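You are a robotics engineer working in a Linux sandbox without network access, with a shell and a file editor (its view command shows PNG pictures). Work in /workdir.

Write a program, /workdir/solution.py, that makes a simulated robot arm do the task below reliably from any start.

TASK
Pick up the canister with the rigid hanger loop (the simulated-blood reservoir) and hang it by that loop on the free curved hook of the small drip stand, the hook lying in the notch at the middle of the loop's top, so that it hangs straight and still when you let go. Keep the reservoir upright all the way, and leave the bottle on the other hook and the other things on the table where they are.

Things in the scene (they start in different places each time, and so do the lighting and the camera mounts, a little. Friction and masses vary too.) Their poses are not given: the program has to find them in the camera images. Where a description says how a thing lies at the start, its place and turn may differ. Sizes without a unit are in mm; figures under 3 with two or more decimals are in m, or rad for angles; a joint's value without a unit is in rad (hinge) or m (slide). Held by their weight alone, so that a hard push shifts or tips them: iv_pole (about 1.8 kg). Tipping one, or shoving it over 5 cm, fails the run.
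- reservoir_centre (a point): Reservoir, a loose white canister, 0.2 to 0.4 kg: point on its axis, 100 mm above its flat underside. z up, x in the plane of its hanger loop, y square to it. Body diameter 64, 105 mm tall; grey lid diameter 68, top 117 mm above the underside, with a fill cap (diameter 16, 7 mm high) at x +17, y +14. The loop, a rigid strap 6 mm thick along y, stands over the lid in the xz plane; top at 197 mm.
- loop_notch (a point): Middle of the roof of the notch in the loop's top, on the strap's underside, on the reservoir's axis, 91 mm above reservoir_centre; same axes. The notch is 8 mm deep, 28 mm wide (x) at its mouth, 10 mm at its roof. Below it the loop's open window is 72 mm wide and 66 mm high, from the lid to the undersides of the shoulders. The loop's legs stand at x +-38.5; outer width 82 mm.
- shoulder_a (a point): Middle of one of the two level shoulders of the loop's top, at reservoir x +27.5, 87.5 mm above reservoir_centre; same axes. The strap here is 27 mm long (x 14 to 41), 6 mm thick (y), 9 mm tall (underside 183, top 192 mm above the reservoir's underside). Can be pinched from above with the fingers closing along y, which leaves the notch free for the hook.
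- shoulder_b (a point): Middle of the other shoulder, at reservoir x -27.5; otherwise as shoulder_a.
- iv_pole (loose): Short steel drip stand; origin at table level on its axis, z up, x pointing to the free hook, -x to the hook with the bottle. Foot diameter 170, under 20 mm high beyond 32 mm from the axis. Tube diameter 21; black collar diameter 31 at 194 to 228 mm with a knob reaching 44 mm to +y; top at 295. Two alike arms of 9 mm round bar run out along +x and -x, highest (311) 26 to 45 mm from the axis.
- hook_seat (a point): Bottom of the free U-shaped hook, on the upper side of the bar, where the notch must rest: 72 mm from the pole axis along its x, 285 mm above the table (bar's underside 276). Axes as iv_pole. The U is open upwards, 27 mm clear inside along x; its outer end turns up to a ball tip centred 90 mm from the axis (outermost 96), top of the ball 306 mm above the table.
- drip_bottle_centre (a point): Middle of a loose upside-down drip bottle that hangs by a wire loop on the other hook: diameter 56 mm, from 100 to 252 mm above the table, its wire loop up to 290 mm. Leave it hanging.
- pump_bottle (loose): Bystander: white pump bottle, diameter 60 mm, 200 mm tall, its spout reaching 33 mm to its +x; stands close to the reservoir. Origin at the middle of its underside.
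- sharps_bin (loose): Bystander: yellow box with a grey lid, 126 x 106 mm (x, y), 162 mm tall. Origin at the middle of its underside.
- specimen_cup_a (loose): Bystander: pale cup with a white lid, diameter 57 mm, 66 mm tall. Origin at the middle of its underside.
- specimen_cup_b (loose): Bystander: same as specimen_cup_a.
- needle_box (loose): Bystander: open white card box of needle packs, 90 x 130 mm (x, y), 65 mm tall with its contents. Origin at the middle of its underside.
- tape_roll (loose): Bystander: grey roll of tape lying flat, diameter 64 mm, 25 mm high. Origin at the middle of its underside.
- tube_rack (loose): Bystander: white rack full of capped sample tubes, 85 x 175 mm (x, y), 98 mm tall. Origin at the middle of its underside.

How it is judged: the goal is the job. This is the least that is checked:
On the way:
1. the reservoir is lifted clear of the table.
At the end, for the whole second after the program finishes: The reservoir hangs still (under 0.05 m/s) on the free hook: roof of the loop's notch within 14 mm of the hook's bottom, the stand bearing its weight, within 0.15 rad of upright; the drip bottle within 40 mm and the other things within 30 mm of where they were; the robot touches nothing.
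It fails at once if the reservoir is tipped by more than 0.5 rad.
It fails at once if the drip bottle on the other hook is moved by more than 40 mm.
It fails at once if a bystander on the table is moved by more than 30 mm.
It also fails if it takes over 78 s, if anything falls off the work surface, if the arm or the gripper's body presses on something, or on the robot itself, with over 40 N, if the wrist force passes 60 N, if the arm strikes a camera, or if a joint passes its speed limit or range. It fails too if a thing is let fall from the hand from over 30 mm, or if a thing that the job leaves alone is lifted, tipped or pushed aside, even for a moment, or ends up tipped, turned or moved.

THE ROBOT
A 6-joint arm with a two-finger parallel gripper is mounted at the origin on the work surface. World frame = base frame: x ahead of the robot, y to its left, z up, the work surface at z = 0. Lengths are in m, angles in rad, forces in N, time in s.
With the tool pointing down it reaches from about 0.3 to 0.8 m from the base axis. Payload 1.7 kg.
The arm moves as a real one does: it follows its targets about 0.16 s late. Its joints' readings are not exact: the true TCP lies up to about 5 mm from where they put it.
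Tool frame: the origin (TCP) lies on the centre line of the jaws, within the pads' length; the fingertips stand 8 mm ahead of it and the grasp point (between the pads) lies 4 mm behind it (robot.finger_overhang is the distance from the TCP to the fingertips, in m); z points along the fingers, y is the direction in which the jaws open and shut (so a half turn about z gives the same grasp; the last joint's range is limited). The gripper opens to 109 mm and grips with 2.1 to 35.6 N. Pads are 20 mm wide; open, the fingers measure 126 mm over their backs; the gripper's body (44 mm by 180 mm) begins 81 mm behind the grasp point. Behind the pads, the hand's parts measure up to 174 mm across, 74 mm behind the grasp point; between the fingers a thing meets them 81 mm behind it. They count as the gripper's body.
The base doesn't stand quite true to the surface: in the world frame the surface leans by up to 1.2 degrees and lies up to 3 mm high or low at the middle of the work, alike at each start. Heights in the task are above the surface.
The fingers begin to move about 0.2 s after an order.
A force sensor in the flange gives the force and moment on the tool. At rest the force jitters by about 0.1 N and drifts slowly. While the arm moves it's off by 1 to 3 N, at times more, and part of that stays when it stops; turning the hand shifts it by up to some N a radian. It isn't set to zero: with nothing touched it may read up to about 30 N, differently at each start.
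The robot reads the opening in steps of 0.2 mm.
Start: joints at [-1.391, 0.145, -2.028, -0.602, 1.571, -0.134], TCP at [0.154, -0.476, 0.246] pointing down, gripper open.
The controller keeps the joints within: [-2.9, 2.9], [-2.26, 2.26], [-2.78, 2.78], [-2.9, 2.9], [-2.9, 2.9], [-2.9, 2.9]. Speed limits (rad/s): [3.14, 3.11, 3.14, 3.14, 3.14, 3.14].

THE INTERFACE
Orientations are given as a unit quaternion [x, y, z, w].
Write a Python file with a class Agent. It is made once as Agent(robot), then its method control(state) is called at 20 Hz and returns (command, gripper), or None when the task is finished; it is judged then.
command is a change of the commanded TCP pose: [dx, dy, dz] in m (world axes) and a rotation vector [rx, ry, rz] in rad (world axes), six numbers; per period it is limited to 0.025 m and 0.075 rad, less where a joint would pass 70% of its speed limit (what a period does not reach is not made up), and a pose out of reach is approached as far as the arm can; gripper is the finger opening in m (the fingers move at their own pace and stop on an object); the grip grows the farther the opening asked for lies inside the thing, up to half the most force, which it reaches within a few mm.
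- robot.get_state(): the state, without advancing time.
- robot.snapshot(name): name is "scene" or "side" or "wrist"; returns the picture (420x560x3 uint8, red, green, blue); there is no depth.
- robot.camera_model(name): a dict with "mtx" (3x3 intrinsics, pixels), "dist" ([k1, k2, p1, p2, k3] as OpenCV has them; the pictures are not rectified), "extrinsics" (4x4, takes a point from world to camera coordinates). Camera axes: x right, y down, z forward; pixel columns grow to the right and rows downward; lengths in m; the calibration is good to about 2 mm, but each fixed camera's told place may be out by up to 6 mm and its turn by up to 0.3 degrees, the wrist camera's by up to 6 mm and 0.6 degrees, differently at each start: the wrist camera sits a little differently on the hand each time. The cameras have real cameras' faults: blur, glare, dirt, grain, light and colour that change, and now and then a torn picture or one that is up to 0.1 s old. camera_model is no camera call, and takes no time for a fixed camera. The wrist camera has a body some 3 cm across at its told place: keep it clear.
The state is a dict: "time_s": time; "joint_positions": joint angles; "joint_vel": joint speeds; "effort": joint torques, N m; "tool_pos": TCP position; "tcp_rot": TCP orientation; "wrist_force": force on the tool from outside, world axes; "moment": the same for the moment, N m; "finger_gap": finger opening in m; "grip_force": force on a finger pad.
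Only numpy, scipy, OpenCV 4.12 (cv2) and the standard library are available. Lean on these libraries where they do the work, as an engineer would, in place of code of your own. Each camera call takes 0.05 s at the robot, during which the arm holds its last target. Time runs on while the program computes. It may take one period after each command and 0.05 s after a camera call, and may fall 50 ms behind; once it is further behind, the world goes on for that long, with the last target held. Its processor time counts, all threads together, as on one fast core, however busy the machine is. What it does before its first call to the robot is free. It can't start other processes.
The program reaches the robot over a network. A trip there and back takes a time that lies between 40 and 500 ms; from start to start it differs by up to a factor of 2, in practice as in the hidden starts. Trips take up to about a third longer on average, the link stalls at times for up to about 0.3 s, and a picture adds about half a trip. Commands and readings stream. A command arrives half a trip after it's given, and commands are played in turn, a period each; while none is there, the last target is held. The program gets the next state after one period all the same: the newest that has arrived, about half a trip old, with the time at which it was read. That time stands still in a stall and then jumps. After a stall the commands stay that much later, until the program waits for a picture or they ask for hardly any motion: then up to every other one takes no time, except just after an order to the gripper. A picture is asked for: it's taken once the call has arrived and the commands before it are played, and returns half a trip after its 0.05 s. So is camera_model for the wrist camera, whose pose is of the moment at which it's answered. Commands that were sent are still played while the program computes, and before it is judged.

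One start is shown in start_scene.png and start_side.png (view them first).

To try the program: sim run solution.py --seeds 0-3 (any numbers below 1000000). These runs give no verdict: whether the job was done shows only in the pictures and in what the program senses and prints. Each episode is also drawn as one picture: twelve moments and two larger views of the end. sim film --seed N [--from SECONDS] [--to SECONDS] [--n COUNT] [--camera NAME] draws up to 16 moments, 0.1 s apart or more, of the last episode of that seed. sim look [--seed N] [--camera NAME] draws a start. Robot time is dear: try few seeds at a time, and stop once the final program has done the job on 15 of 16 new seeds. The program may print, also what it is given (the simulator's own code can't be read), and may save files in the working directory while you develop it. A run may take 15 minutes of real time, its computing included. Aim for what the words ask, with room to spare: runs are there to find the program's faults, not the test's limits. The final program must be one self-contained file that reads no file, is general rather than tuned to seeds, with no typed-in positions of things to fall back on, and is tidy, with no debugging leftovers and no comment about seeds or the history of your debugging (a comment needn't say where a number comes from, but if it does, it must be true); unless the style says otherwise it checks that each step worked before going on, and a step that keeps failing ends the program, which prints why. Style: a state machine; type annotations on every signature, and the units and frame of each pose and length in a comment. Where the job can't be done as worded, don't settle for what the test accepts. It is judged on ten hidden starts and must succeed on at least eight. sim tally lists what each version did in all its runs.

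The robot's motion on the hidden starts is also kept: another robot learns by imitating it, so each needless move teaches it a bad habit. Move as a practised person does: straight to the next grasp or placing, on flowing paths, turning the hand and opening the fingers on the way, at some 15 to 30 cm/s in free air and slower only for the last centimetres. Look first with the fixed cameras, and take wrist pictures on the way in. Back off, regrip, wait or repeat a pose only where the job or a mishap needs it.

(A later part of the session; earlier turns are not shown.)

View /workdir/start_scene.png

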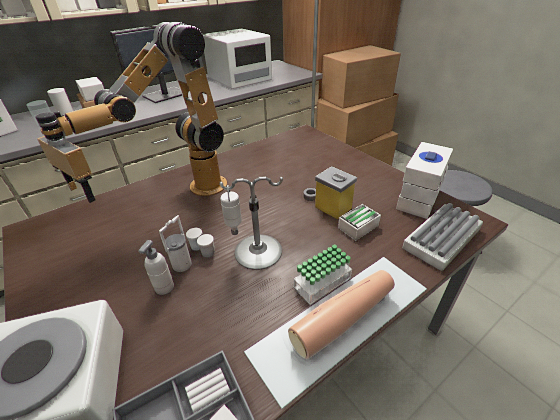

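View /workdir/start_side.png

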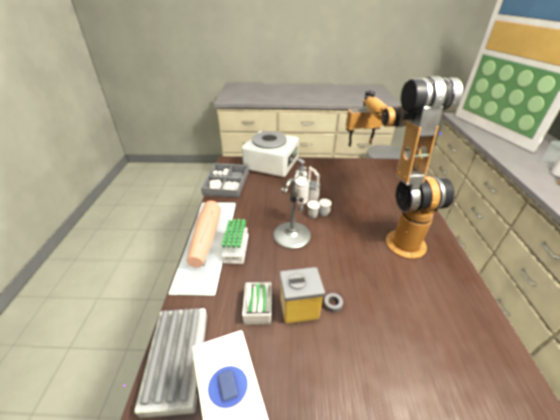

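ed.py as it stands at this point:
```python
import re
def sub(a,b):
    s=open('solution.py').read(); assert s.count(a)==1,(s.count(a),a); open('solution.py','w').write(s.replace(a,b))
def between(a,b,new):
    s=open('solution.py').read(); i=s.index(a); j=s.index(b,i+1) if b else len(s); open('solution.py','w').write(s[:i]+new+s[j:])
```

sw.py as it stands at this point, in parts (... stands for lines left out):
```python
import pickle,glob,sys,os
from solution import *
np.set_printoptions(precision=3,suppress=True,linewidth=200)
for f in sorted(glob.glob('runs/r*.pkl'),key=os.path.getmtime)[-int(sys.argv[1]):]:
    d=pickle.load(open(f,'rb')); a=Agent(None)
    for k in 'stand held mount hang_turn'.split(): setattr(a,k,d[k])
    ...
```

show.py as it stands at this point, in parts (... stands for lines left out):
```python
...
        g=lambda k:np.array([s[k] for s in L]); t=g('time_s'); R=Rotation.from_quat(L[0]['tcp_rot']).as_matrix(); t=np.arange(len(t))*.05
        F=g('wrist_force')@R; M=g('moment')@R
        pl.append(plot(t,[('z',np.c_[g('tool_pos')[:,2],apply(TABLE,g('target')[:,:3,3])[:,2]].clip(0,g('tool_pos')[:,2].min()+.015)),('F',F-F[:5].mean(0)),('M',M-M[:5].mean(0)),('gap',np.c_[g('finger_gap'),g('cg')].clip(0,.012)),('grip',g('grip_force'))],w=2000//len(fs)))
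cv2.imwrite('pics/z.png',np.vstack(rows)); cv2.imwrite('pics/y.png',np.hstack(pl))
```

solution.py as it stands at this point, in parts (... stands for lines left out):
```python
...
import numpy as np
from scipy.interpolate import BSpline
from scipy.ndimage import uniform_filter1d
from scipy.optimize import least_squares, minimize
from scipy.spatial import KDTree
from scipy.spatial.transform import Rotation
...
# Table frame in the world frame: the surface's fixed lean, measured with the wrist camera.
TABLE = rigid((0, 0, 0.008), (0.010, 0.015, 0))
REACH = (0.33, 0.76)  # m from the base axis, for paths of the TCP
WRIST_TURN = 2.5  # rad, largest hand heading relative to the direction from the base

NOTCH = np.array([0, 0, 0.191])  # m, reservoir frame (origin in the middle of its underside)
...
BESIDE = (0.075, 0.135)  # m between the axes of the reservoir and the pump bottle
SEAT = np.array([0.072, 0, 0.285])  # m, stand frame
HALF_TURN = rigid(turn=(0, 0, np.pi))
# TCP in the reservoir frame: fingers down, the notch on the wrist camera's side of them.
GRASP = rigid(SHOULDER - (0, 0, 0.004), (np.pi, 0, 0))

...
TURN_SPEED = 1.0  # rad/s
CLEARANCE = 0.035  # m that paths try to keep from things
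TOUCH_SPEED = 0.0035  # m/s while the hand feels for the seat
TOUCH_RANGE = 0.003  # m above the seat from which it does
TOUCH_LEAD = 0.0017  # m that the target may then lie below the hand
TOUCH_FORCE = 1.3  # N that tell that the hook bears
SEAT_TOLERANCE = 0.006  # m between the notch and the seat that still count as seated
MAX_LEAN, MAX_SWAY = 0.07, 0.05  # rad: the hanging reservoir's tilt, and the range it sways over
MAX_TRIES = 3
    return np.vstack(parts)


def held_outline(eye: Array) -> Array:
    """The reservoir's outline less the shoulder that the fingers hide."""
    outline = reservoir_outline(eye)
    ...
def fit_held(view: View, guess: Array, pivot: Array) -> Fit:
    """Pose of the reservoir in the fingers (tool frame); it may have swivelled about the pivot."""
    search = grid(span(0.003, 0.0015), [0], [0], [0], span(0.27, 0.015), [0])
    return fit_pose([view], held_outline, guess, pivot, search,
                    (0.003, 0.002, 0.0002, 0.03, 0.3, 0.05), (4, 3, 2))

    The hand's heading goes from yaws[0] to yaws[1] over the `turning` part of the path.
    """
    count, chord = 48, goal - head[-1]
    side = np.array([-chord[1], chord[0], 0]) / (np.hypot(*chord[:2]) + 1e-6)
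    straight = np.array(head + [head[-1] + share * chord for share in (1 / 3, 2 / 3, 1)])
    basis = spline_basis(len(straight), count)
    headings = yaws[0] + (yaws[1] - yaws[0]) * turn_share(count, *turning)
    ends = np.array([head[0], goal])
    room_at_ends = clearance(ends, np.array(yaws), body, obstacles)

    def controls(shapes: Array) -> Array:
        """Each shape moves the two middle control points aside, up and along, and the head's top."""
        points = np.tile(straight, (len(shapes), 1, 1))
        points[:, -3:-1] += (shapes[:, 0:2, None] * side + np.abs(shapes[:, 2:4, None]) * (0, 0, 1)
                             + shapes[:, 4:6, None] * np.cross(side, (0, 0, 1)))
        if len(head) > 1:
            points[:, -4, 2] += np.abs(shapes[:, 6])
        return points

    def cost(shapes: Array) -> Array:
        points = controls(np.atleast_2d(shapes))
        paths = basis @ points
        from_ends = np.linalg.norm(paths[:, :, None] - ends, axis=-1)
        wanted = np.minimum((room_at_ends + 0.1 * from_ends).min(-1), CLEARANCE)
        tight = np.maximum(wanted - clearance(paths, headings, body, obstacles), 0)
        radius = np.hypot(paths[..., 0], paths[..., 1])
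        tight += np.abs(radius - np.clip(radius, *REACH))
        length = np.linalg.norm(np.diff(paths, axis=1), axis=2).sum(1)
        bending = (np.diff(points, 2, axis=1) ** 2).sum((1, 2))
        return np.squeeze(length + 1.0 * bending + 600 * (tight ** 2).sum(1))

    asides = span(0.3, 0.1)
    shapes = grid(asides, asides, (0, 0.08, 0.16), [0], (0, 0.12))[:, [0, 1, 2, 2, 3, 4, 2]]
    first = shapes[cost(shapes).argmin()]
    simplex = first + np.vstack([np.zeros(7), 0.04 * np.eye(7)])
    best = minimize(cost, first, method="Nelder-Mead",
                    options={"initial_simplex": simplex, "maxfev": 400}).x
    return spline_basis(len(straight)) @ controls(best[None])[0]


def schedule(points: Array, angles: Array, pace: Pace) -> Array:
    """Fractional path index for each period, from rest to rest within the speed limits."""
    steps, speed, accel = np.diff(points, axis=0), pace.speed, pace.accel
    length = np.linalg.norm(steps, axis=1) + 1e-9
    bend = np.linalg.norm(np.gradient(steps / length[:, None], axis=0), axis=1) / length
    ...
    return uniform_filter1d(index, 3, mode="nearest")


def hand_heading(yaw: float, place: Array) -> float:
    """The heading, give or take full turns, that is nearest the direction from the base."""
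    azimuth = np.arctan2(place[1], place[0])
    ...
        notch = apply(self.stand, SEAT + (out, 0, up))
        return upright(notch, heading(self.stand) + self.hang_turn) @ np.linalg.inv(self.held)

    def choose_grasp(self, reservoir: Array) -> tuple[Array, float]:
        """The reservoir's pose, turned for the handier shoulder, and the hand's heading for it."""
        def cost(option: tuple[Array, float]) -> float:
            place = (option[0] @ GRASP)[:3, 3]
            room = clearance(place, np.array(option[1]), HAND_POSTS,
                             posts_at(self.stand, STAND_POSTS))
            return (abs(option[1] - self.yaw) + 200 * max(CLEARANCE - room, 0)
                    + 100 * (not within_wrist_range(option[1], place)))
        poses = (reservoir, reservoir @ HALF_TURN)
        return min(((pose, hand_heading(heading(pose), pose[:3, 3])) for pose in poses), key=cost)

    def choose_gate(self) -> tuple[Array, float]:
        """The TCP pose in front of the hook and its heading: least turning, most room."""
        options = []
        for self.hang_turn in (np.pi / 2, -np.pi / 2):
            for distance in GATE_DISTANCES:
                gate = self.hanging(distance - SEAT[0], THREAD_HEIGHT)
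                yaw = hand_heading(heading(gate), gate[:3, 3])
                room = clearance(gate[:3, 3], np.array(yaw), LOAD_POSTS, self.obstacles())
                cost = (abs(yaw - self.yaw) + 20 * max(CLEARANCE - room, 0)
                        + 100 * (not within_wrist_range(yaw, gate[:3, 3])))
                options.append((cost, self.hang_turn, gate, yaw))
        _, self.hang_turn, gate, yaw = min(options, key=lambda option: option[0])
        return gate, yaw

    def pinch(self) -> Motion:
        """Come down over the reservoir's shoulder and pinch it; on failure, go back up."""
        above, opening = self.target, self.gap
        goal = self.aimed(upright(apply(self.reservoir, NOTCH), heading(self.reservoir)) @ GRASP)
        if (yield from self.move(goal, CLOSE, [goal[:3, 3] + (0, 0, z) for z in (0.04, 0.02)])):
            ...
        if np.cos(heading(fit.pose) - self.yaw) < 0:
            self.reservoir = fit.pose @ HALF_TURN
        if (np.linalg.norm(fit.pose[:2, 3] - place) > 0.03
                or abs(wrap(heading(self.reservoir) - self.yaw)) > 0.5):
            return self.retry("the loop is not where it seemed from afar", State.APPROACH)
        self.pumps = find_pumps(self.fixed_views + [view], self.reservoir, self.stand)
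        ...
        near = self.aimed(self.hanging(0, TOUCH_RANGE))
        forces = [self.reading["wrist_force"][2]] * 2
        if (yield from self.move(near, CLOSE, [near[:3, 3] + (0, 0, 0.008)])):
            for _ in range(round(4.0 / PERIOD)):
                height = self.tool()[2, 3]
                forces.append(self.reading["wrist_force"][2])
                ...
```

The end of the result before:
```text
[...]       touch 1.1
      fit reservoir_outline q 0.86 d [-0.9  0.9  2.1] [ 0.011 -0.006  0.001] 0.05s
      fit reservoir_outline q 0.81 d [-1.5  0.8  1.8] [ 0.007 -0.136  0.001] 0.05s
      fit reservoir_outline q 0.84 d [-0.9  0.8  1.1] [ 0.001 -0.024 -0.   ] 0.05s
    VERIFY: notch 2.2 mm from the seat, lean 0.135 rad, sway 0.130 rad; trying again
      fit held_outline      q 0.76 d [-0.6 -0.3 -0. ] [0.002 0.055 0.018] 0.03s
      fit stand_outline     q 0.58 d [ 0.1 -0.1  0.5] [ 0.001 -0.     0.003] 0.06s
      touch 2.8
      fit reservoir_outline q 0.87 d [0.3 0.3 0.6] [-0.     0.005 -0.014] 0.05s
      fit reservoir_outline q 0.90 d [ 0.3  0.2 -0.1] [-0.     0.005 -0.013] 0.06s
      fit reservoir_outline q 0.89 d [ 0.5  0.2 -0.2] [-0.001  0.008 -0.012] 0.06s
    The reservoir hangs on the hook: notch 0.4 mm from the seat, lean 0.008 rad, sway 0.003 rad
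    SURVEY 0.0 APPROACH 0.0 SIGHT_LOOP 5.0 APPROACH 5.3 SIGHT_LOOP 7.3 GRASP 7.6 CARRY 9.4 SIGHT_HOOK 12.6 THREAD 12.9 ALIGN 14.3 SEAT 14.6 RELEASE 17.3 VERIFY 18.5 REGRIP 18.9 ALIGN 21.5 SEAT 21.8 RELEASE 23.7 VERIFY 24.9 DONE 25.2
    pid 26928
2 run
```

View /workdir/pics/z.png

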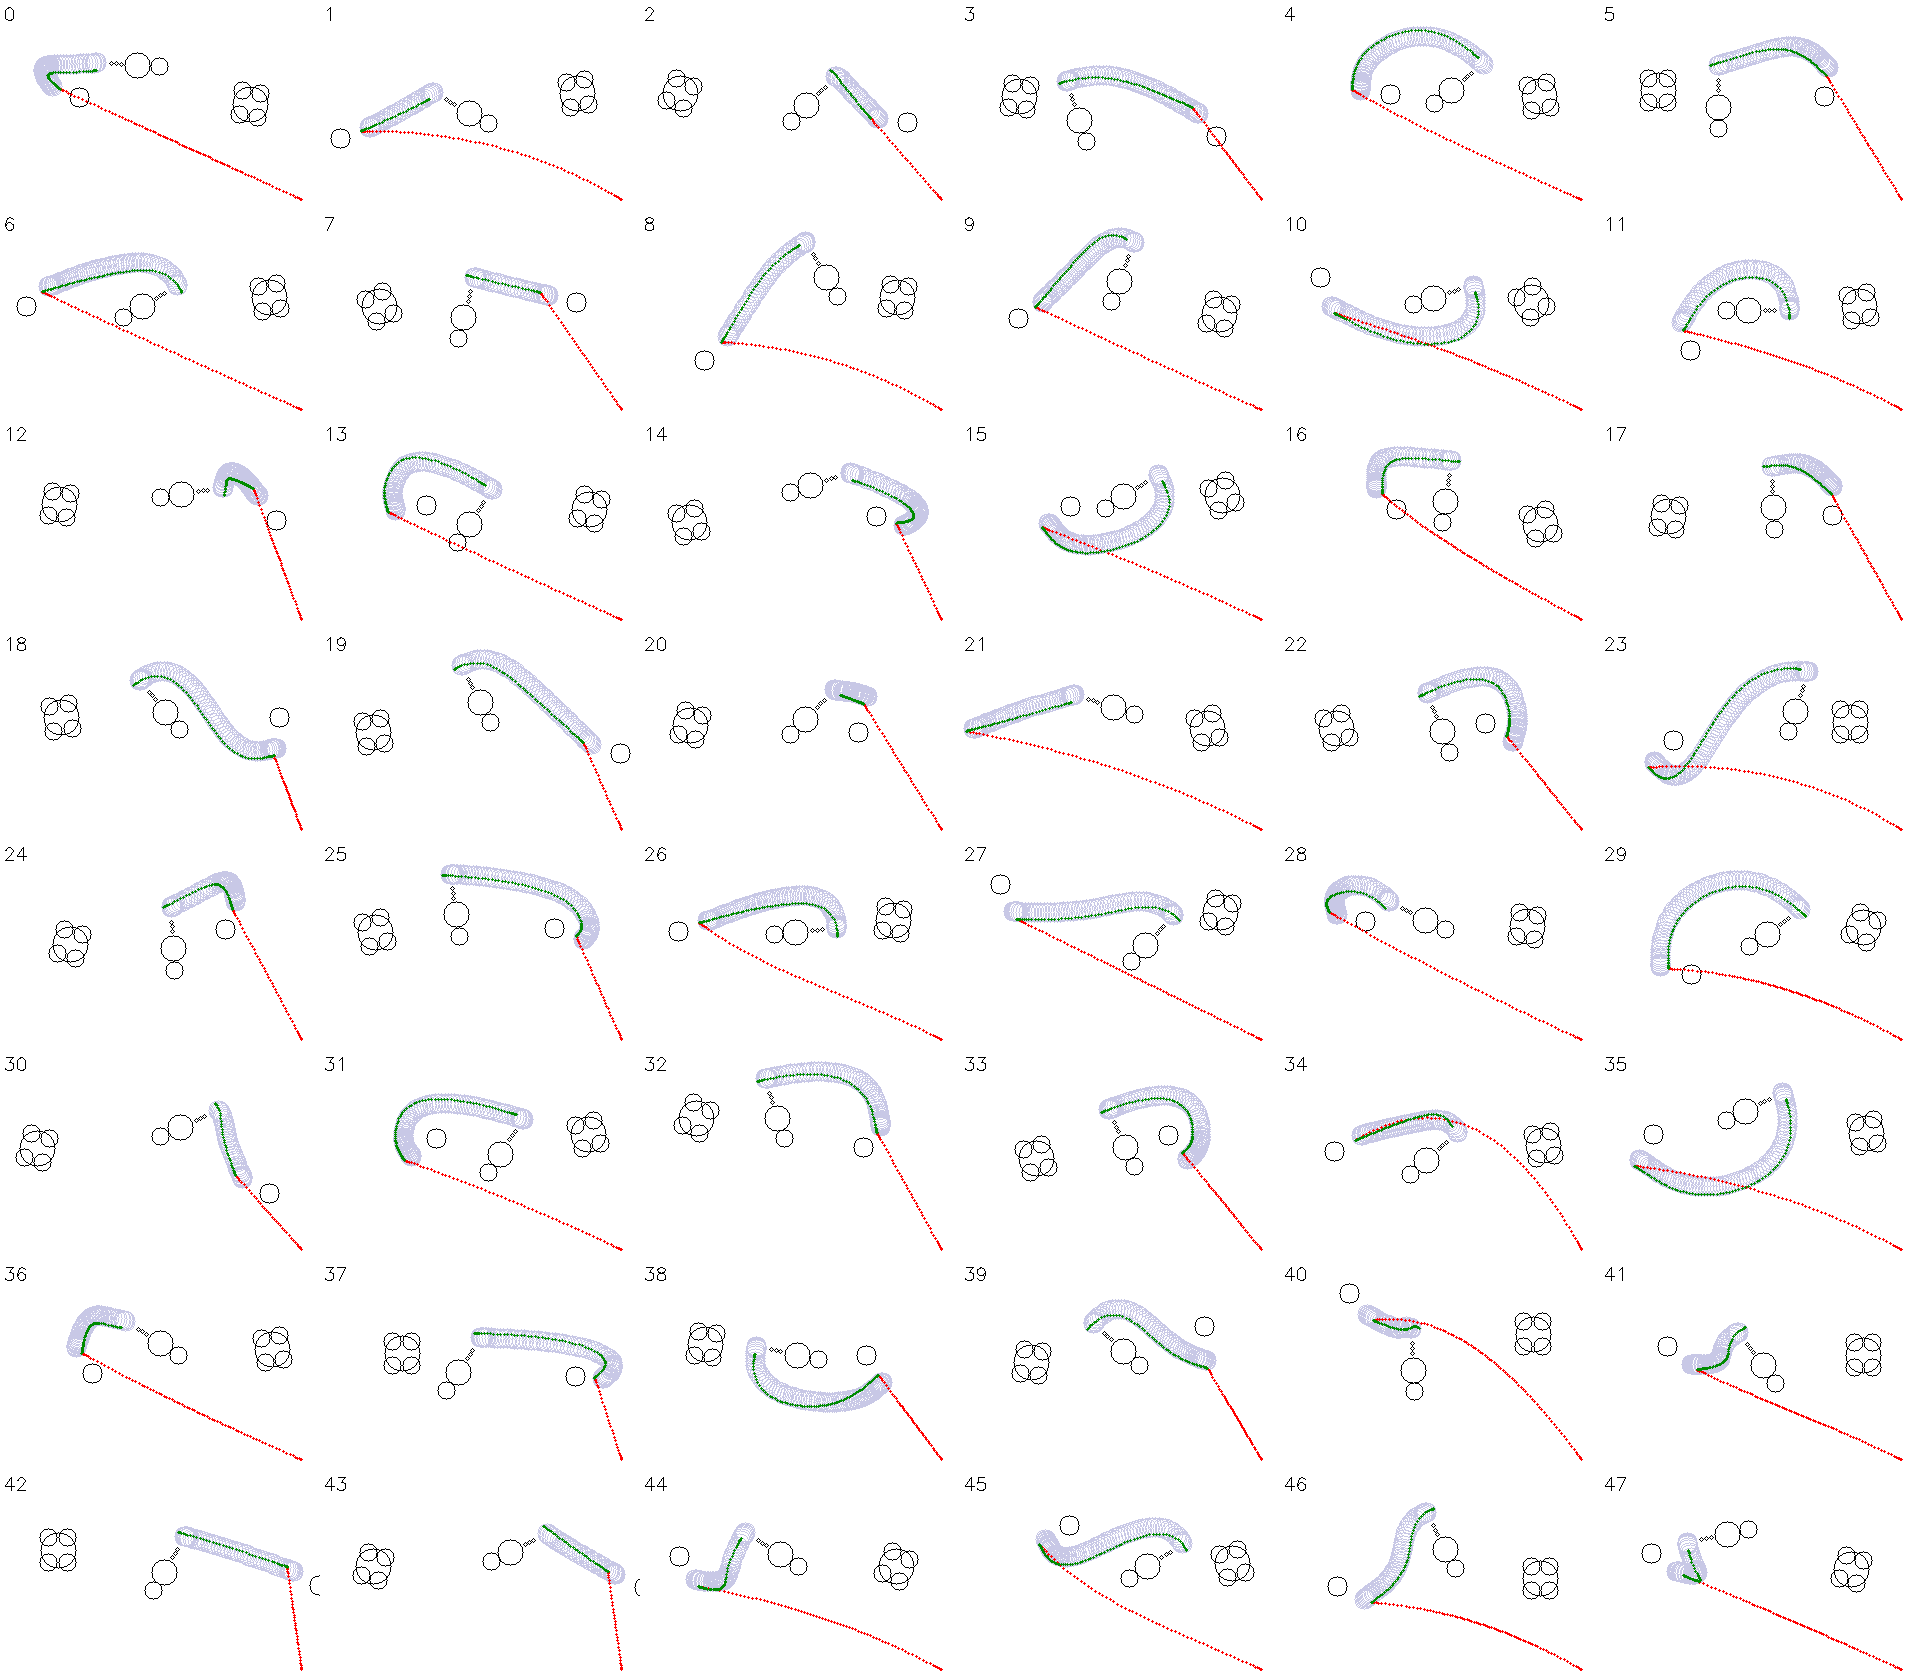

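```bash
cd /workdir; export OPENBLAS_NUM_THREADS=1; python3 - <<'E'
from ed import *
between("    def controls(shapes","def schedule",'''    def controls(shapes: Array) -> Array:
        """Each shape moves the two middle control points aside, up and along, and the head's top."""
        points = np.tile(straight, (len(shapes), 1, 1))
        rises = np.maximum(shapes[:, 4:], 0)
        points[:, -3:-1] += (shapes[:, 0:2, None] * side + shapes[:, 2:4, None] * ahead
                             + rises[:, :2, None] * (0, 0, 1))
        if len(head) > 1:
            points[:, -4, 2] += rises[:, 2]
        return points

    def cost(shapes: Array) -> Array:
        points = controls(shapes.T)
        paths = basis @ points
        from_ends = np.linalg.norm(paths[:, :, None, :2] - ends[:, :2], axis=-1)
        wanted = np.minimum((room_at_ends + 0.2 * from_ends).min(-1), CLEARANCE)
        tight = np.maximum(wanted - clearance(paths, headings, body, obstacles), 0)
        radius = np.hypot(paths[..., 0], paths[..., 1])
        tight += np.abs(radius - np.clip(radius, *REACH))
        length = np.linalg.norm(np.diff(paths, axis=1), axis=2).sum(1)
        bending = (np.diff(points, 2, axis=1) ** 2).sum((1, 2))
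        return length + bending + 600 * (tight ** 2).sum(1)

    asides, rises = span(0.3, 0.1), (0, 0.17)
    shapes = grid(asides, asides, [0], (0, 0.12), rises, rises)[:, [0, 1, 2, 3, 4, 5, 4]]
    first = shapes[np.argsort(cost(shapes.T))[:40]]
    first[1:] += np.random.default_rng(0).normal(0, 0.02, first[1:].shape)
    best = differential_evolution(cost, [(-0.4, 0.4)] * 4 + [(-0.05, 0.25)] * 3, init=first, rng=0,
                                  maxiter=40, tol=0.002, polish=False, vectorized=True,
                                  updating="deferred")
    return spline_basis(len(straight)) @ controls(best.x[None])[0]


''')
sub("import least_squares, minimize","import differential_evolution, least_squares")
sub("    straight = np.array(head","    ahead = np.cross(side, (0, 0, 1))\n    straight = np.array(head")
sub("count, chord = 48","count, chord = 40")
between("def hand_heading","# ------",'''def base_turn(place: Array) -> float:
    """The first joint's angle, roughly, with the TCP at the place (m, table frame)."""
    return float(np.arctan2(place[1], place[0]) - np.arcsin(WRIST_OFFSET / np.hypot(*place[:2])))


def hand_heading(yaw: float, place: Array) -> float:
    """The heading, give or take full turns, that the last joint can give the hand at the place."""
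    return base_turn(place) + wrap(yaw - base_turn(place))


def turn_cost(start: float, yaw: float, place: Array) -> float:
    """The turn from start to yaw (rad); prohibitive if it nears the last joint's limit there."""
    return abs(yaw - start) + 100 * (abs(yaw - base_turn(place)) > WRIST_TURN)


''')
sub("WRIST_TURN = 2.5  # rad, largest hand heading relative to the direction from the base","WRIST_OFFSET = 0.065  # m that the TCP lies to the side of the arm's plane\nWRIST_TURN = 2.6  # rad that plans may ask of the last joint")
between("    def choose_grasp","    def pinch",'''    def choose_grasp(self, reservoir: Array) -> tuple[Array, float]:
        """The reservoir's pose, turned for the handier shoulder, and the hand's heading for it."""
        seat = apply(self.stand, SEAT)
        at_hook = [hand_heading(heading(self.stand) + turn, seat) for turn in HANG_TURNS]
        options = []
        for pose in (reservoir, reservoir @ HALF_TURN):
            place = (pose @ GRASP)[:3, 3]
            yaw = hand_heading(heading(pose), place)
            room = clearance(place, np.array(yaw), HAND_POSTS, posts_at(self.stand, STAND_POSTS))
            cost = (turn_cost(self.yaw, yaw, place) + 200 * max(CLEARANCE - room, 0)
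                    + 1.5 * min(turn_cost(yaw, later, seat) for later in at_hook))
            options.append((cost, pose, yaw))
        return min(options, key=lambda option: option[0])[1:]

    def choose_gate(self) -> tuple[Array, float]:
        """The TCP pose in front of the hook and its heading: least turning, most room."""
        options = []
        for turn, distance in grid(HANG_TURNS, GATE_DISTANCES):
            self.hang_turn = turn
            gate = self.hanging(distance - SEAT[0], THREAD_HEIGHT)
            yaw = hand_heading(heading(gate), gate[:3, 3])
            room = clearance(gate[:3, 3], np.array(yaw), LOAD_POSTS, self.obstacles())
            cost = turn_cost(self.yaw, yaw, apply(self.stand, SEAT)) + 20 * max(CLEARANCE - room, 0)
            options.append((cost, turn, gate, yaw))
        _, self.hang_turn, gate, yaw = min(options, key=lambda option: option[0])
        return gate, yaw

''')
sub("# TCP in the reservoir frame","HANG_TURNS = (np.pi / 2, -np.pi / 2)  # rad, headings of the hanging reservoir in the stand frame\n# TCP in the reservoir frame")
sub("- self.yaw)) > 0.5)","- self.yaw)) > 0.28)")
sub("TOUCH_RANGE = 0.003","TOUCH_RANGE = 0.004")
sub("SEAT_TOLERANCE = 0.006","SEAT_TOLERANCE = 0.007")
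sub("range(round(4.0 / PERIOD))","range(round(5.0 / PERIOD))")
E
time python3 t9.py | cut -c1-170
cat > t10.py <<'E'
import pickle,glob,os,sys
from solution import *
o=[]
for f in sorted(glob.glob('runs/r*.pkl'),key=os.path.getmtime)[int(sys.argv[1]):]:
    d=pickle.load(open(f,'rb')); k=[i for i,x in enumerate(d['fits']) if x[0]=='held_outline'][0]; R=d['fits'][k-1]; v=View(d['pics'][R[1]][1],d['wrist_m'],R[2]); T=R[4]
    FV=[View([p[1] for p in d['pics'] if p[0]==n][0],d[n+'_m'],np.linalg.inv(d[n+'_m']['extrinsics']@TABLE)) for n in('scene','side')]
    im=v.image[...,::-1].astype(np.uint8).copy()
    for P in find_pumps(FV+[v],T,d['stand']):
        for u in v.project(moved(standing(P,0),np.vstack([ring(.03,.12,30),ring(.014,.168,16)]))[:,:3]): cv2.circle(im,tuple(u.round().astype(int).tolist()),1,(0,0,255),-1)
    o.append(im[:390,140:420])
while len(o)%7: o.append(o[0]*0)
cv2.imwrite('pics/y.png',np.vstack([np.hstack(o[i:i+7]) for i in range(0,len(o),7)]))
E
python3 t10.py 0
```

View /workdir/pics/z.png

View /workdir/pics/y.png

```text
0 T 3.9 4.2 appr [36. 17.] load stand/pump/bin [ 36.  16. 431.] drift@70 0 @105 2 r 0.33 0.66 z 0.24 0.32 q6 2.5 w 1.0 acc 1.0 turn -0.7 1.9
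1 T 3.8 2.5 appr [33. 17.] load stand/pump/bin [ 36.  23. 379.] drift@70 1 @105 6 r 0.33 0.55 z 0.37 0.32 q6 1.9 w 0.7 acc 0.9 turn 0.1 0.6
2 T 1.9 2.5 appr [36. 10.] load stand/pump/bin [ 35.  17. 410.] drift@70 1 @105 5 r 0.46 0.59 z 0.24 0.32 q6 2.2 w 0.8 acc 0.8 turn -0.4 -0.7
3 T 2.4 3.5 appr [36.  7.] load stand/pump/bin [32. 19. 57.] drift@70 1 @105 10 r 0.47 0.58 z 0.24 0.32 q6 1.9 w 0.8 acc 0.7 turn -1.1 1.1
4 T 3.5 3.7 appr [33. 17.] load stand/pump/bin [29. 22. 96.] drift@70 1 @105 5 r 0.33 0.71 z 0.28 0.34 q6 2.5 w 0.6 acc 0.8 turn -0.4 -0.8
5 T 2.5 3.5 appr [35.  9.] load stand/pump/bin [ 34.  17. 102.] drift@70 1 @105 7 r 0.48 0.62 z 0.24 0.32 q6 1.8 w 0.9 acc 0.8 turn 1.0 -1.3
6 T 4.0 3.8 appr [31. 10.] load stand/pump/bin [ 33.  18. 204.] drift@70 2 @105 16 r 0.33 0.67 z 0.38 0.32 q6 1.5 w 0.7 acc 0.9 turn 0.4 1.4
7 T 2.4 2.3 appr [36. 11.] load stand/pump/bin [ 36.  19. 232.] drift@70 1 @105 6 r 0.47 0.60 z 0.24 0.32 q6 1.9 w 0.6 acc 0.8 turn -0.7 0.1
8 T 3.2 3.0 appr [35. 17.] load stand/pump/bin [ 32.  30. 248.] drift@70 1 @105 9 r 0.33 0.70 z 0.24 0.32 q6 1.4 w 0.3 acc 0.8 turn 0.5 -0.3
9 T 3.4 3.2 appr [34. 17.] load stand/pump/bin [ 34.  15. 254.] drift@70 1 @105 11 r 0.33 0.73 z 0.25 0.32 q6 2.0 w 0.7 acc 0.8 turn 0.3 -1.0
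10 T 4.2 3.5 appr [32.  8.] load stand/pump/bin [32. 22. 86.] drift@70 2 @105 18 r 0.33 0.63 z 0.30 0.32 q6 0.5 w 0.7 acc 0.8 turn 1.7 -0.1
11 T 3.9 3.4 appr [24.  7.] load stand/pump/bin [ 30.  15. 133.] drift@70 2 @105 17 r 0.33 0.59 z 0.36 0.32 q6 0.3 w 0.7 acc 0.8 turn 1.5 -0.3
12 T 3.0 2.0 appr [35. 17.] load stand/pump/bin [ 36.  23. 443.] drift@70 0 @105 5 r 0.50 0.64 z 0.24 0.32 q6 1.2 w 0.9 acc 0.8 turn 1.9 -0.5
13 T 3.7 3.5 appr [30. 17.] load stand/pump/bin [ 31.  24. 226.] drift@70 1 @105 7 r 0.33 0.69 z 0.38 0.32 q6 2.4 w 0.6 acc 0.9 turn -0.1 -0.8
14 T 1.9 3.1 appr [35. 17.] load stand/pump/bin [ 36.  15. 467.] drift@70 1 @105 7 r 0.49 0.69 z 0.24 0.32 q6 2.6 w 0.8 acc 0.8 turn -0.6 -1.0
15 T 3.3 4.5 appr [36.  7.] load stand/pump/bin [ 30.   6. 109.] drift@70 0 @105 1 r 0.33 0.67 z 0.25 0.44 q6 1.5 w 0.8 acc 0.8 turn 0.3 1.5
16 T 4.3 2.6 appr [31.  9.] load stand/pump/bin [ 34.  18. 242.] drift@70 1 @105 7 r 0.34 0.68 z 0.37 0.32 q6 1.5 w 0.8 acc 0.9 turn 2.0 0.6
17 T 2.6 3.1 appr [35. 10.] load stand/pump/bin [ 34.  17. 262.] drift@70 1 @105 7 r 0.49 0.66 z 0.24 0.32 q6 1.5 w 0.9 acc 0.8 turn 1.1 -1.3
18 T 1.9 3.8 appr [61.  9.] load stand/pump/bin [ 31.  21. 179.] drift@70 1 @105 6 r 0.50 0.66 z 0.24 0.34 q6 1.0 w 0.9 acc 0.7 turn 1.0 -0.6
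19 T 1.8 3.5 appr [36.  9.] load stand/pump/bin [ 33.  21. 248.] drift@70 2 @105 18 r 0.49 0.71 z 0.24 0.32 q6 1.2 w 0.6 acc 0.8 turn -0.5 0.6
20 T 2.5 2.8 appr [35. 17.] load stand/pump/bin [ 36.  45. 384.] drift@70 0 @105 4 r 0.48 0.61 z 0.24 0.32 q6 1.0 w 1.0 acc 0.9 turn 0.8 1.2
21 T 4.2 3.2 appr [35. 17.] load stand/pump/bin [ 36.  30. 344.] drift@70 1 @105 7 r 0.33 0.70 z 0.24 0.32 q6 2.0 w 0.8 acc 0.8 turn 0.0 0.9
22 T 2.4 3.8 appr [35.  6.] load stand/pump/bin [ 31.  29. 219.] drift@70 1 @105 6 r 0.46 0.62 z 0.24 0.32 q6 1.8 w 0.8 acc 0.8 turn -1.0 1.1
23 T 3.6 5.0 appr [36. 16.] load stand/pump/bin [ 5. 18. 99.] drift@70 0 @105 1 r 0.33 0.70 z 0.24 0.43 q6 2.3 w 0.8 acc 0.8 turn 0.5 -1.1
24 T 2.5 3.0 appr [35. 13.] load stand/pump/bin [ 36.  17. 237.] drift@70 1 @105 6 r 0.49 0.63 z 0.24 0.32 q6 1.5 w 0.9 acc 0.8 turn 0.8 -1.1
25 T 2.1 3.9 appr [35.  4.] load stand/pump/bin [ 27.  23. 204.] drift@70 1 @105 6 r 0.49 0.71 z 0.24 0.32 q6 1.6 w 0.7 acc 0.8 turn -0.8 0.6
26 T 3.6 3.9 appr [33. 10.] load stand/pump/bin [33. 23. 86.] drift@70 2 @105 18 r 0.33 0.64 z 0.28 0.32 q6 1.9 w 0.7 acc 0.8 turn -0.1 1.4
27 T 4.3 3.6 appr [33.  7.] load stand/pump/bin [31. 19. 52.] drift@70 2 @105 12 r 0.34 0.65 z 0.36 0.32 q6 1.2 w 0.7 acc 0.8 turn 1.7 0.4
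28 T 3.9 3.4 appr [35. 17.] load stand/pump/bin [ 36.  18. 372.] drift@70 0 @105 4 r 0.33 0.70 z 0.28 0.32 q6 2.4 w 0.9 acc 0.9 turn -0.6 1.4
29 T 3.6 4.0 appr [35. 17.] load stand/pump/bin [ 30.  23. 115.] drift@70 1 @105 6 r 0.33 0.68 z 0.28 0.34 q6 2.6 w 0.4 acc 0.9 turn -0.6 -0.7
30 T 1.9 2.6 appr [36.  9.] load stand/pump/bin [ 34.  22. 506.] drift@70 1 @105 6 r 0.45 0.66 z 0.24 0.32 q6 2.4 w 0.8 acc 0.8 turn -0.8 -0.7
31 T 3.5 4.3 appr [31. 17.] load stand/pump/bin [ 26.  20. 106.] drift@70 0 @105 1 r 0.33 0.63 z 0.37 0.47 q6 2.1 w 0.7 acc 0.8 turn 0.2 -1.1
32 T 2.3 3.4 appr [35.  7.] load stand/pump/bin [ 32.  15. 139.] drift@70 1 @105 10 r 0.49 0.73 z 0.24 0.32 q6 1.5 w 0.6 acc 0.8 turn 0.7 -0.7
33 T 2.5 4.0 appr [35. 17.] load stand/pump/bin [ 29.  18. 179.] drift@70 0 @105 1 r 0.46 0.65 z 0.24 0.46 q6 2.0 w 0.8 acc 0.7 turn -1.2 1.3
34 T 3.7 3.5 appr [31. 17.] load stand/pump/bin [ 34.  26. 185.] drift@70 1 @105 10 r 0.36 0.61 z 0.39 0.32 q6 2.4 w 0.9 acc 0.9 turn 0.4 -1.5
35 T 3.9 4.3 appr [45. 17.] load stand/pump/bin [ 30.  16. 163.] drift@70 2 @105 12 r 0.33 0.66 z 0.24 0.33 q6 1.4 w 0.6 acc 0.8 turn 0.6 1.1
36 T 4.2 3.0 appr [32. 17.] load stand/pump/bin [ 36.  21. 392.] drift@70 0 @105 5 r 0.34 0.60 z 0.29 0.32 q6 0.8 w 1.0 acc 0.9 turn 2.0 -1.4
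37 T 1.6 3.5 appr [35. 17.] load stand/pump/bin [ 36.  10. 167.] drift@70 1 @105 8 r 0.50 0.63 z 0.24 0.32 q6 2.2 w 0.6 acc 0.8 turn -0.4 -0.5
38 T 2.7 3.7 appr [63. 17.] load stand/pump/bin [32. 23. 74.] drift@70 1 @105 6 r 0.35 0.52 z 0.24 0.35 q6 1.2 w 0.9 acc 0.8 turn 1.8 -0.7
39 T 2.5 3.5 appr [72.  9.] load stand/pump/bin [ 32.  31. 122.] drift@70 1 @105 5 r 0.48 0.64 z 0.24 0.35 q6 0.9 w 0.9 acc 0.7 turn 1.4 -0.9
40 T 4.3 2.5 appr [34. 15.] load stand/pump/bin [ 36.  14. 301.] drift@70 1 @105 5 r 0.46 0.65 z 0.29 0.32 q6 1.5 w 0.9 acc 0.9 turn 2.0 0.8
41 T 4.2 3.1 appr [32. 10.] load stand/pump/bin [ 35.  18. 322.] drift@70 1 @105 5 r 0.33 0.59 z 0.36 0.32 q6 2.1 w 0.9 acc 0.9 turn 2.1 1.3
42 T 2.1 2.9 appr [36. 15.] load stand/pump/bin [ 36.  17. 324.] drift@70 1 @105 7 r 0.50 0.65 z 0.24 0.32 q6 2.0 w 0.8 acc 0.8 turn -0.9 0.1
43 T 1.9 2.7 appr [45. 17.] load stand/pump/bin [ 36.  25. 478.] drift@70 1 @105 6 r 0.50 0.66 z 0.24 0.32 q6 2.3 w 0.8 acc 0.8 turn -0.7 -0.8
44 T 4.0 2.8 appr [48. 17.] load stand/pump/bin [ 36.  16. 412.] drift@70 1 @105 5 r 0.33 0.62 z 0.24 0.32 q6 1.0 w 0.9 acc 0.8 turn 1.7 -1.0
45 T 3.6 4.7 appr [33.  5.] load stand/pump/bin [26.  7. 64.] drift@70 0 @105 1 r 0.36 0.64 z 0.36 0.45 q6 1.4 w 0.8 acc 0.9 turn 0.3 1.5
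46 T 3.4 3.0 appr [35. 17.] load stand/pump/bin [ 34.  19. 327.] drift@70 1 @105 8 r 0.33 0.67 z 0.28 0.32 q6 2.6 w 0.8 acc 0.8 turn -0.8 0.9
47 T 4.2 2.5 appr [33. 17.] load stand/pump/bin [ 36.  23. 452.] drift@70 0 @105 2 r 0.33 0.60 z 0.24 0.32 q6 0.6 w 0.8 acc 0.9 turn 2.2 -0.8

real	0m15.948s
user	0m54.078s
sys	0m2.590s
```

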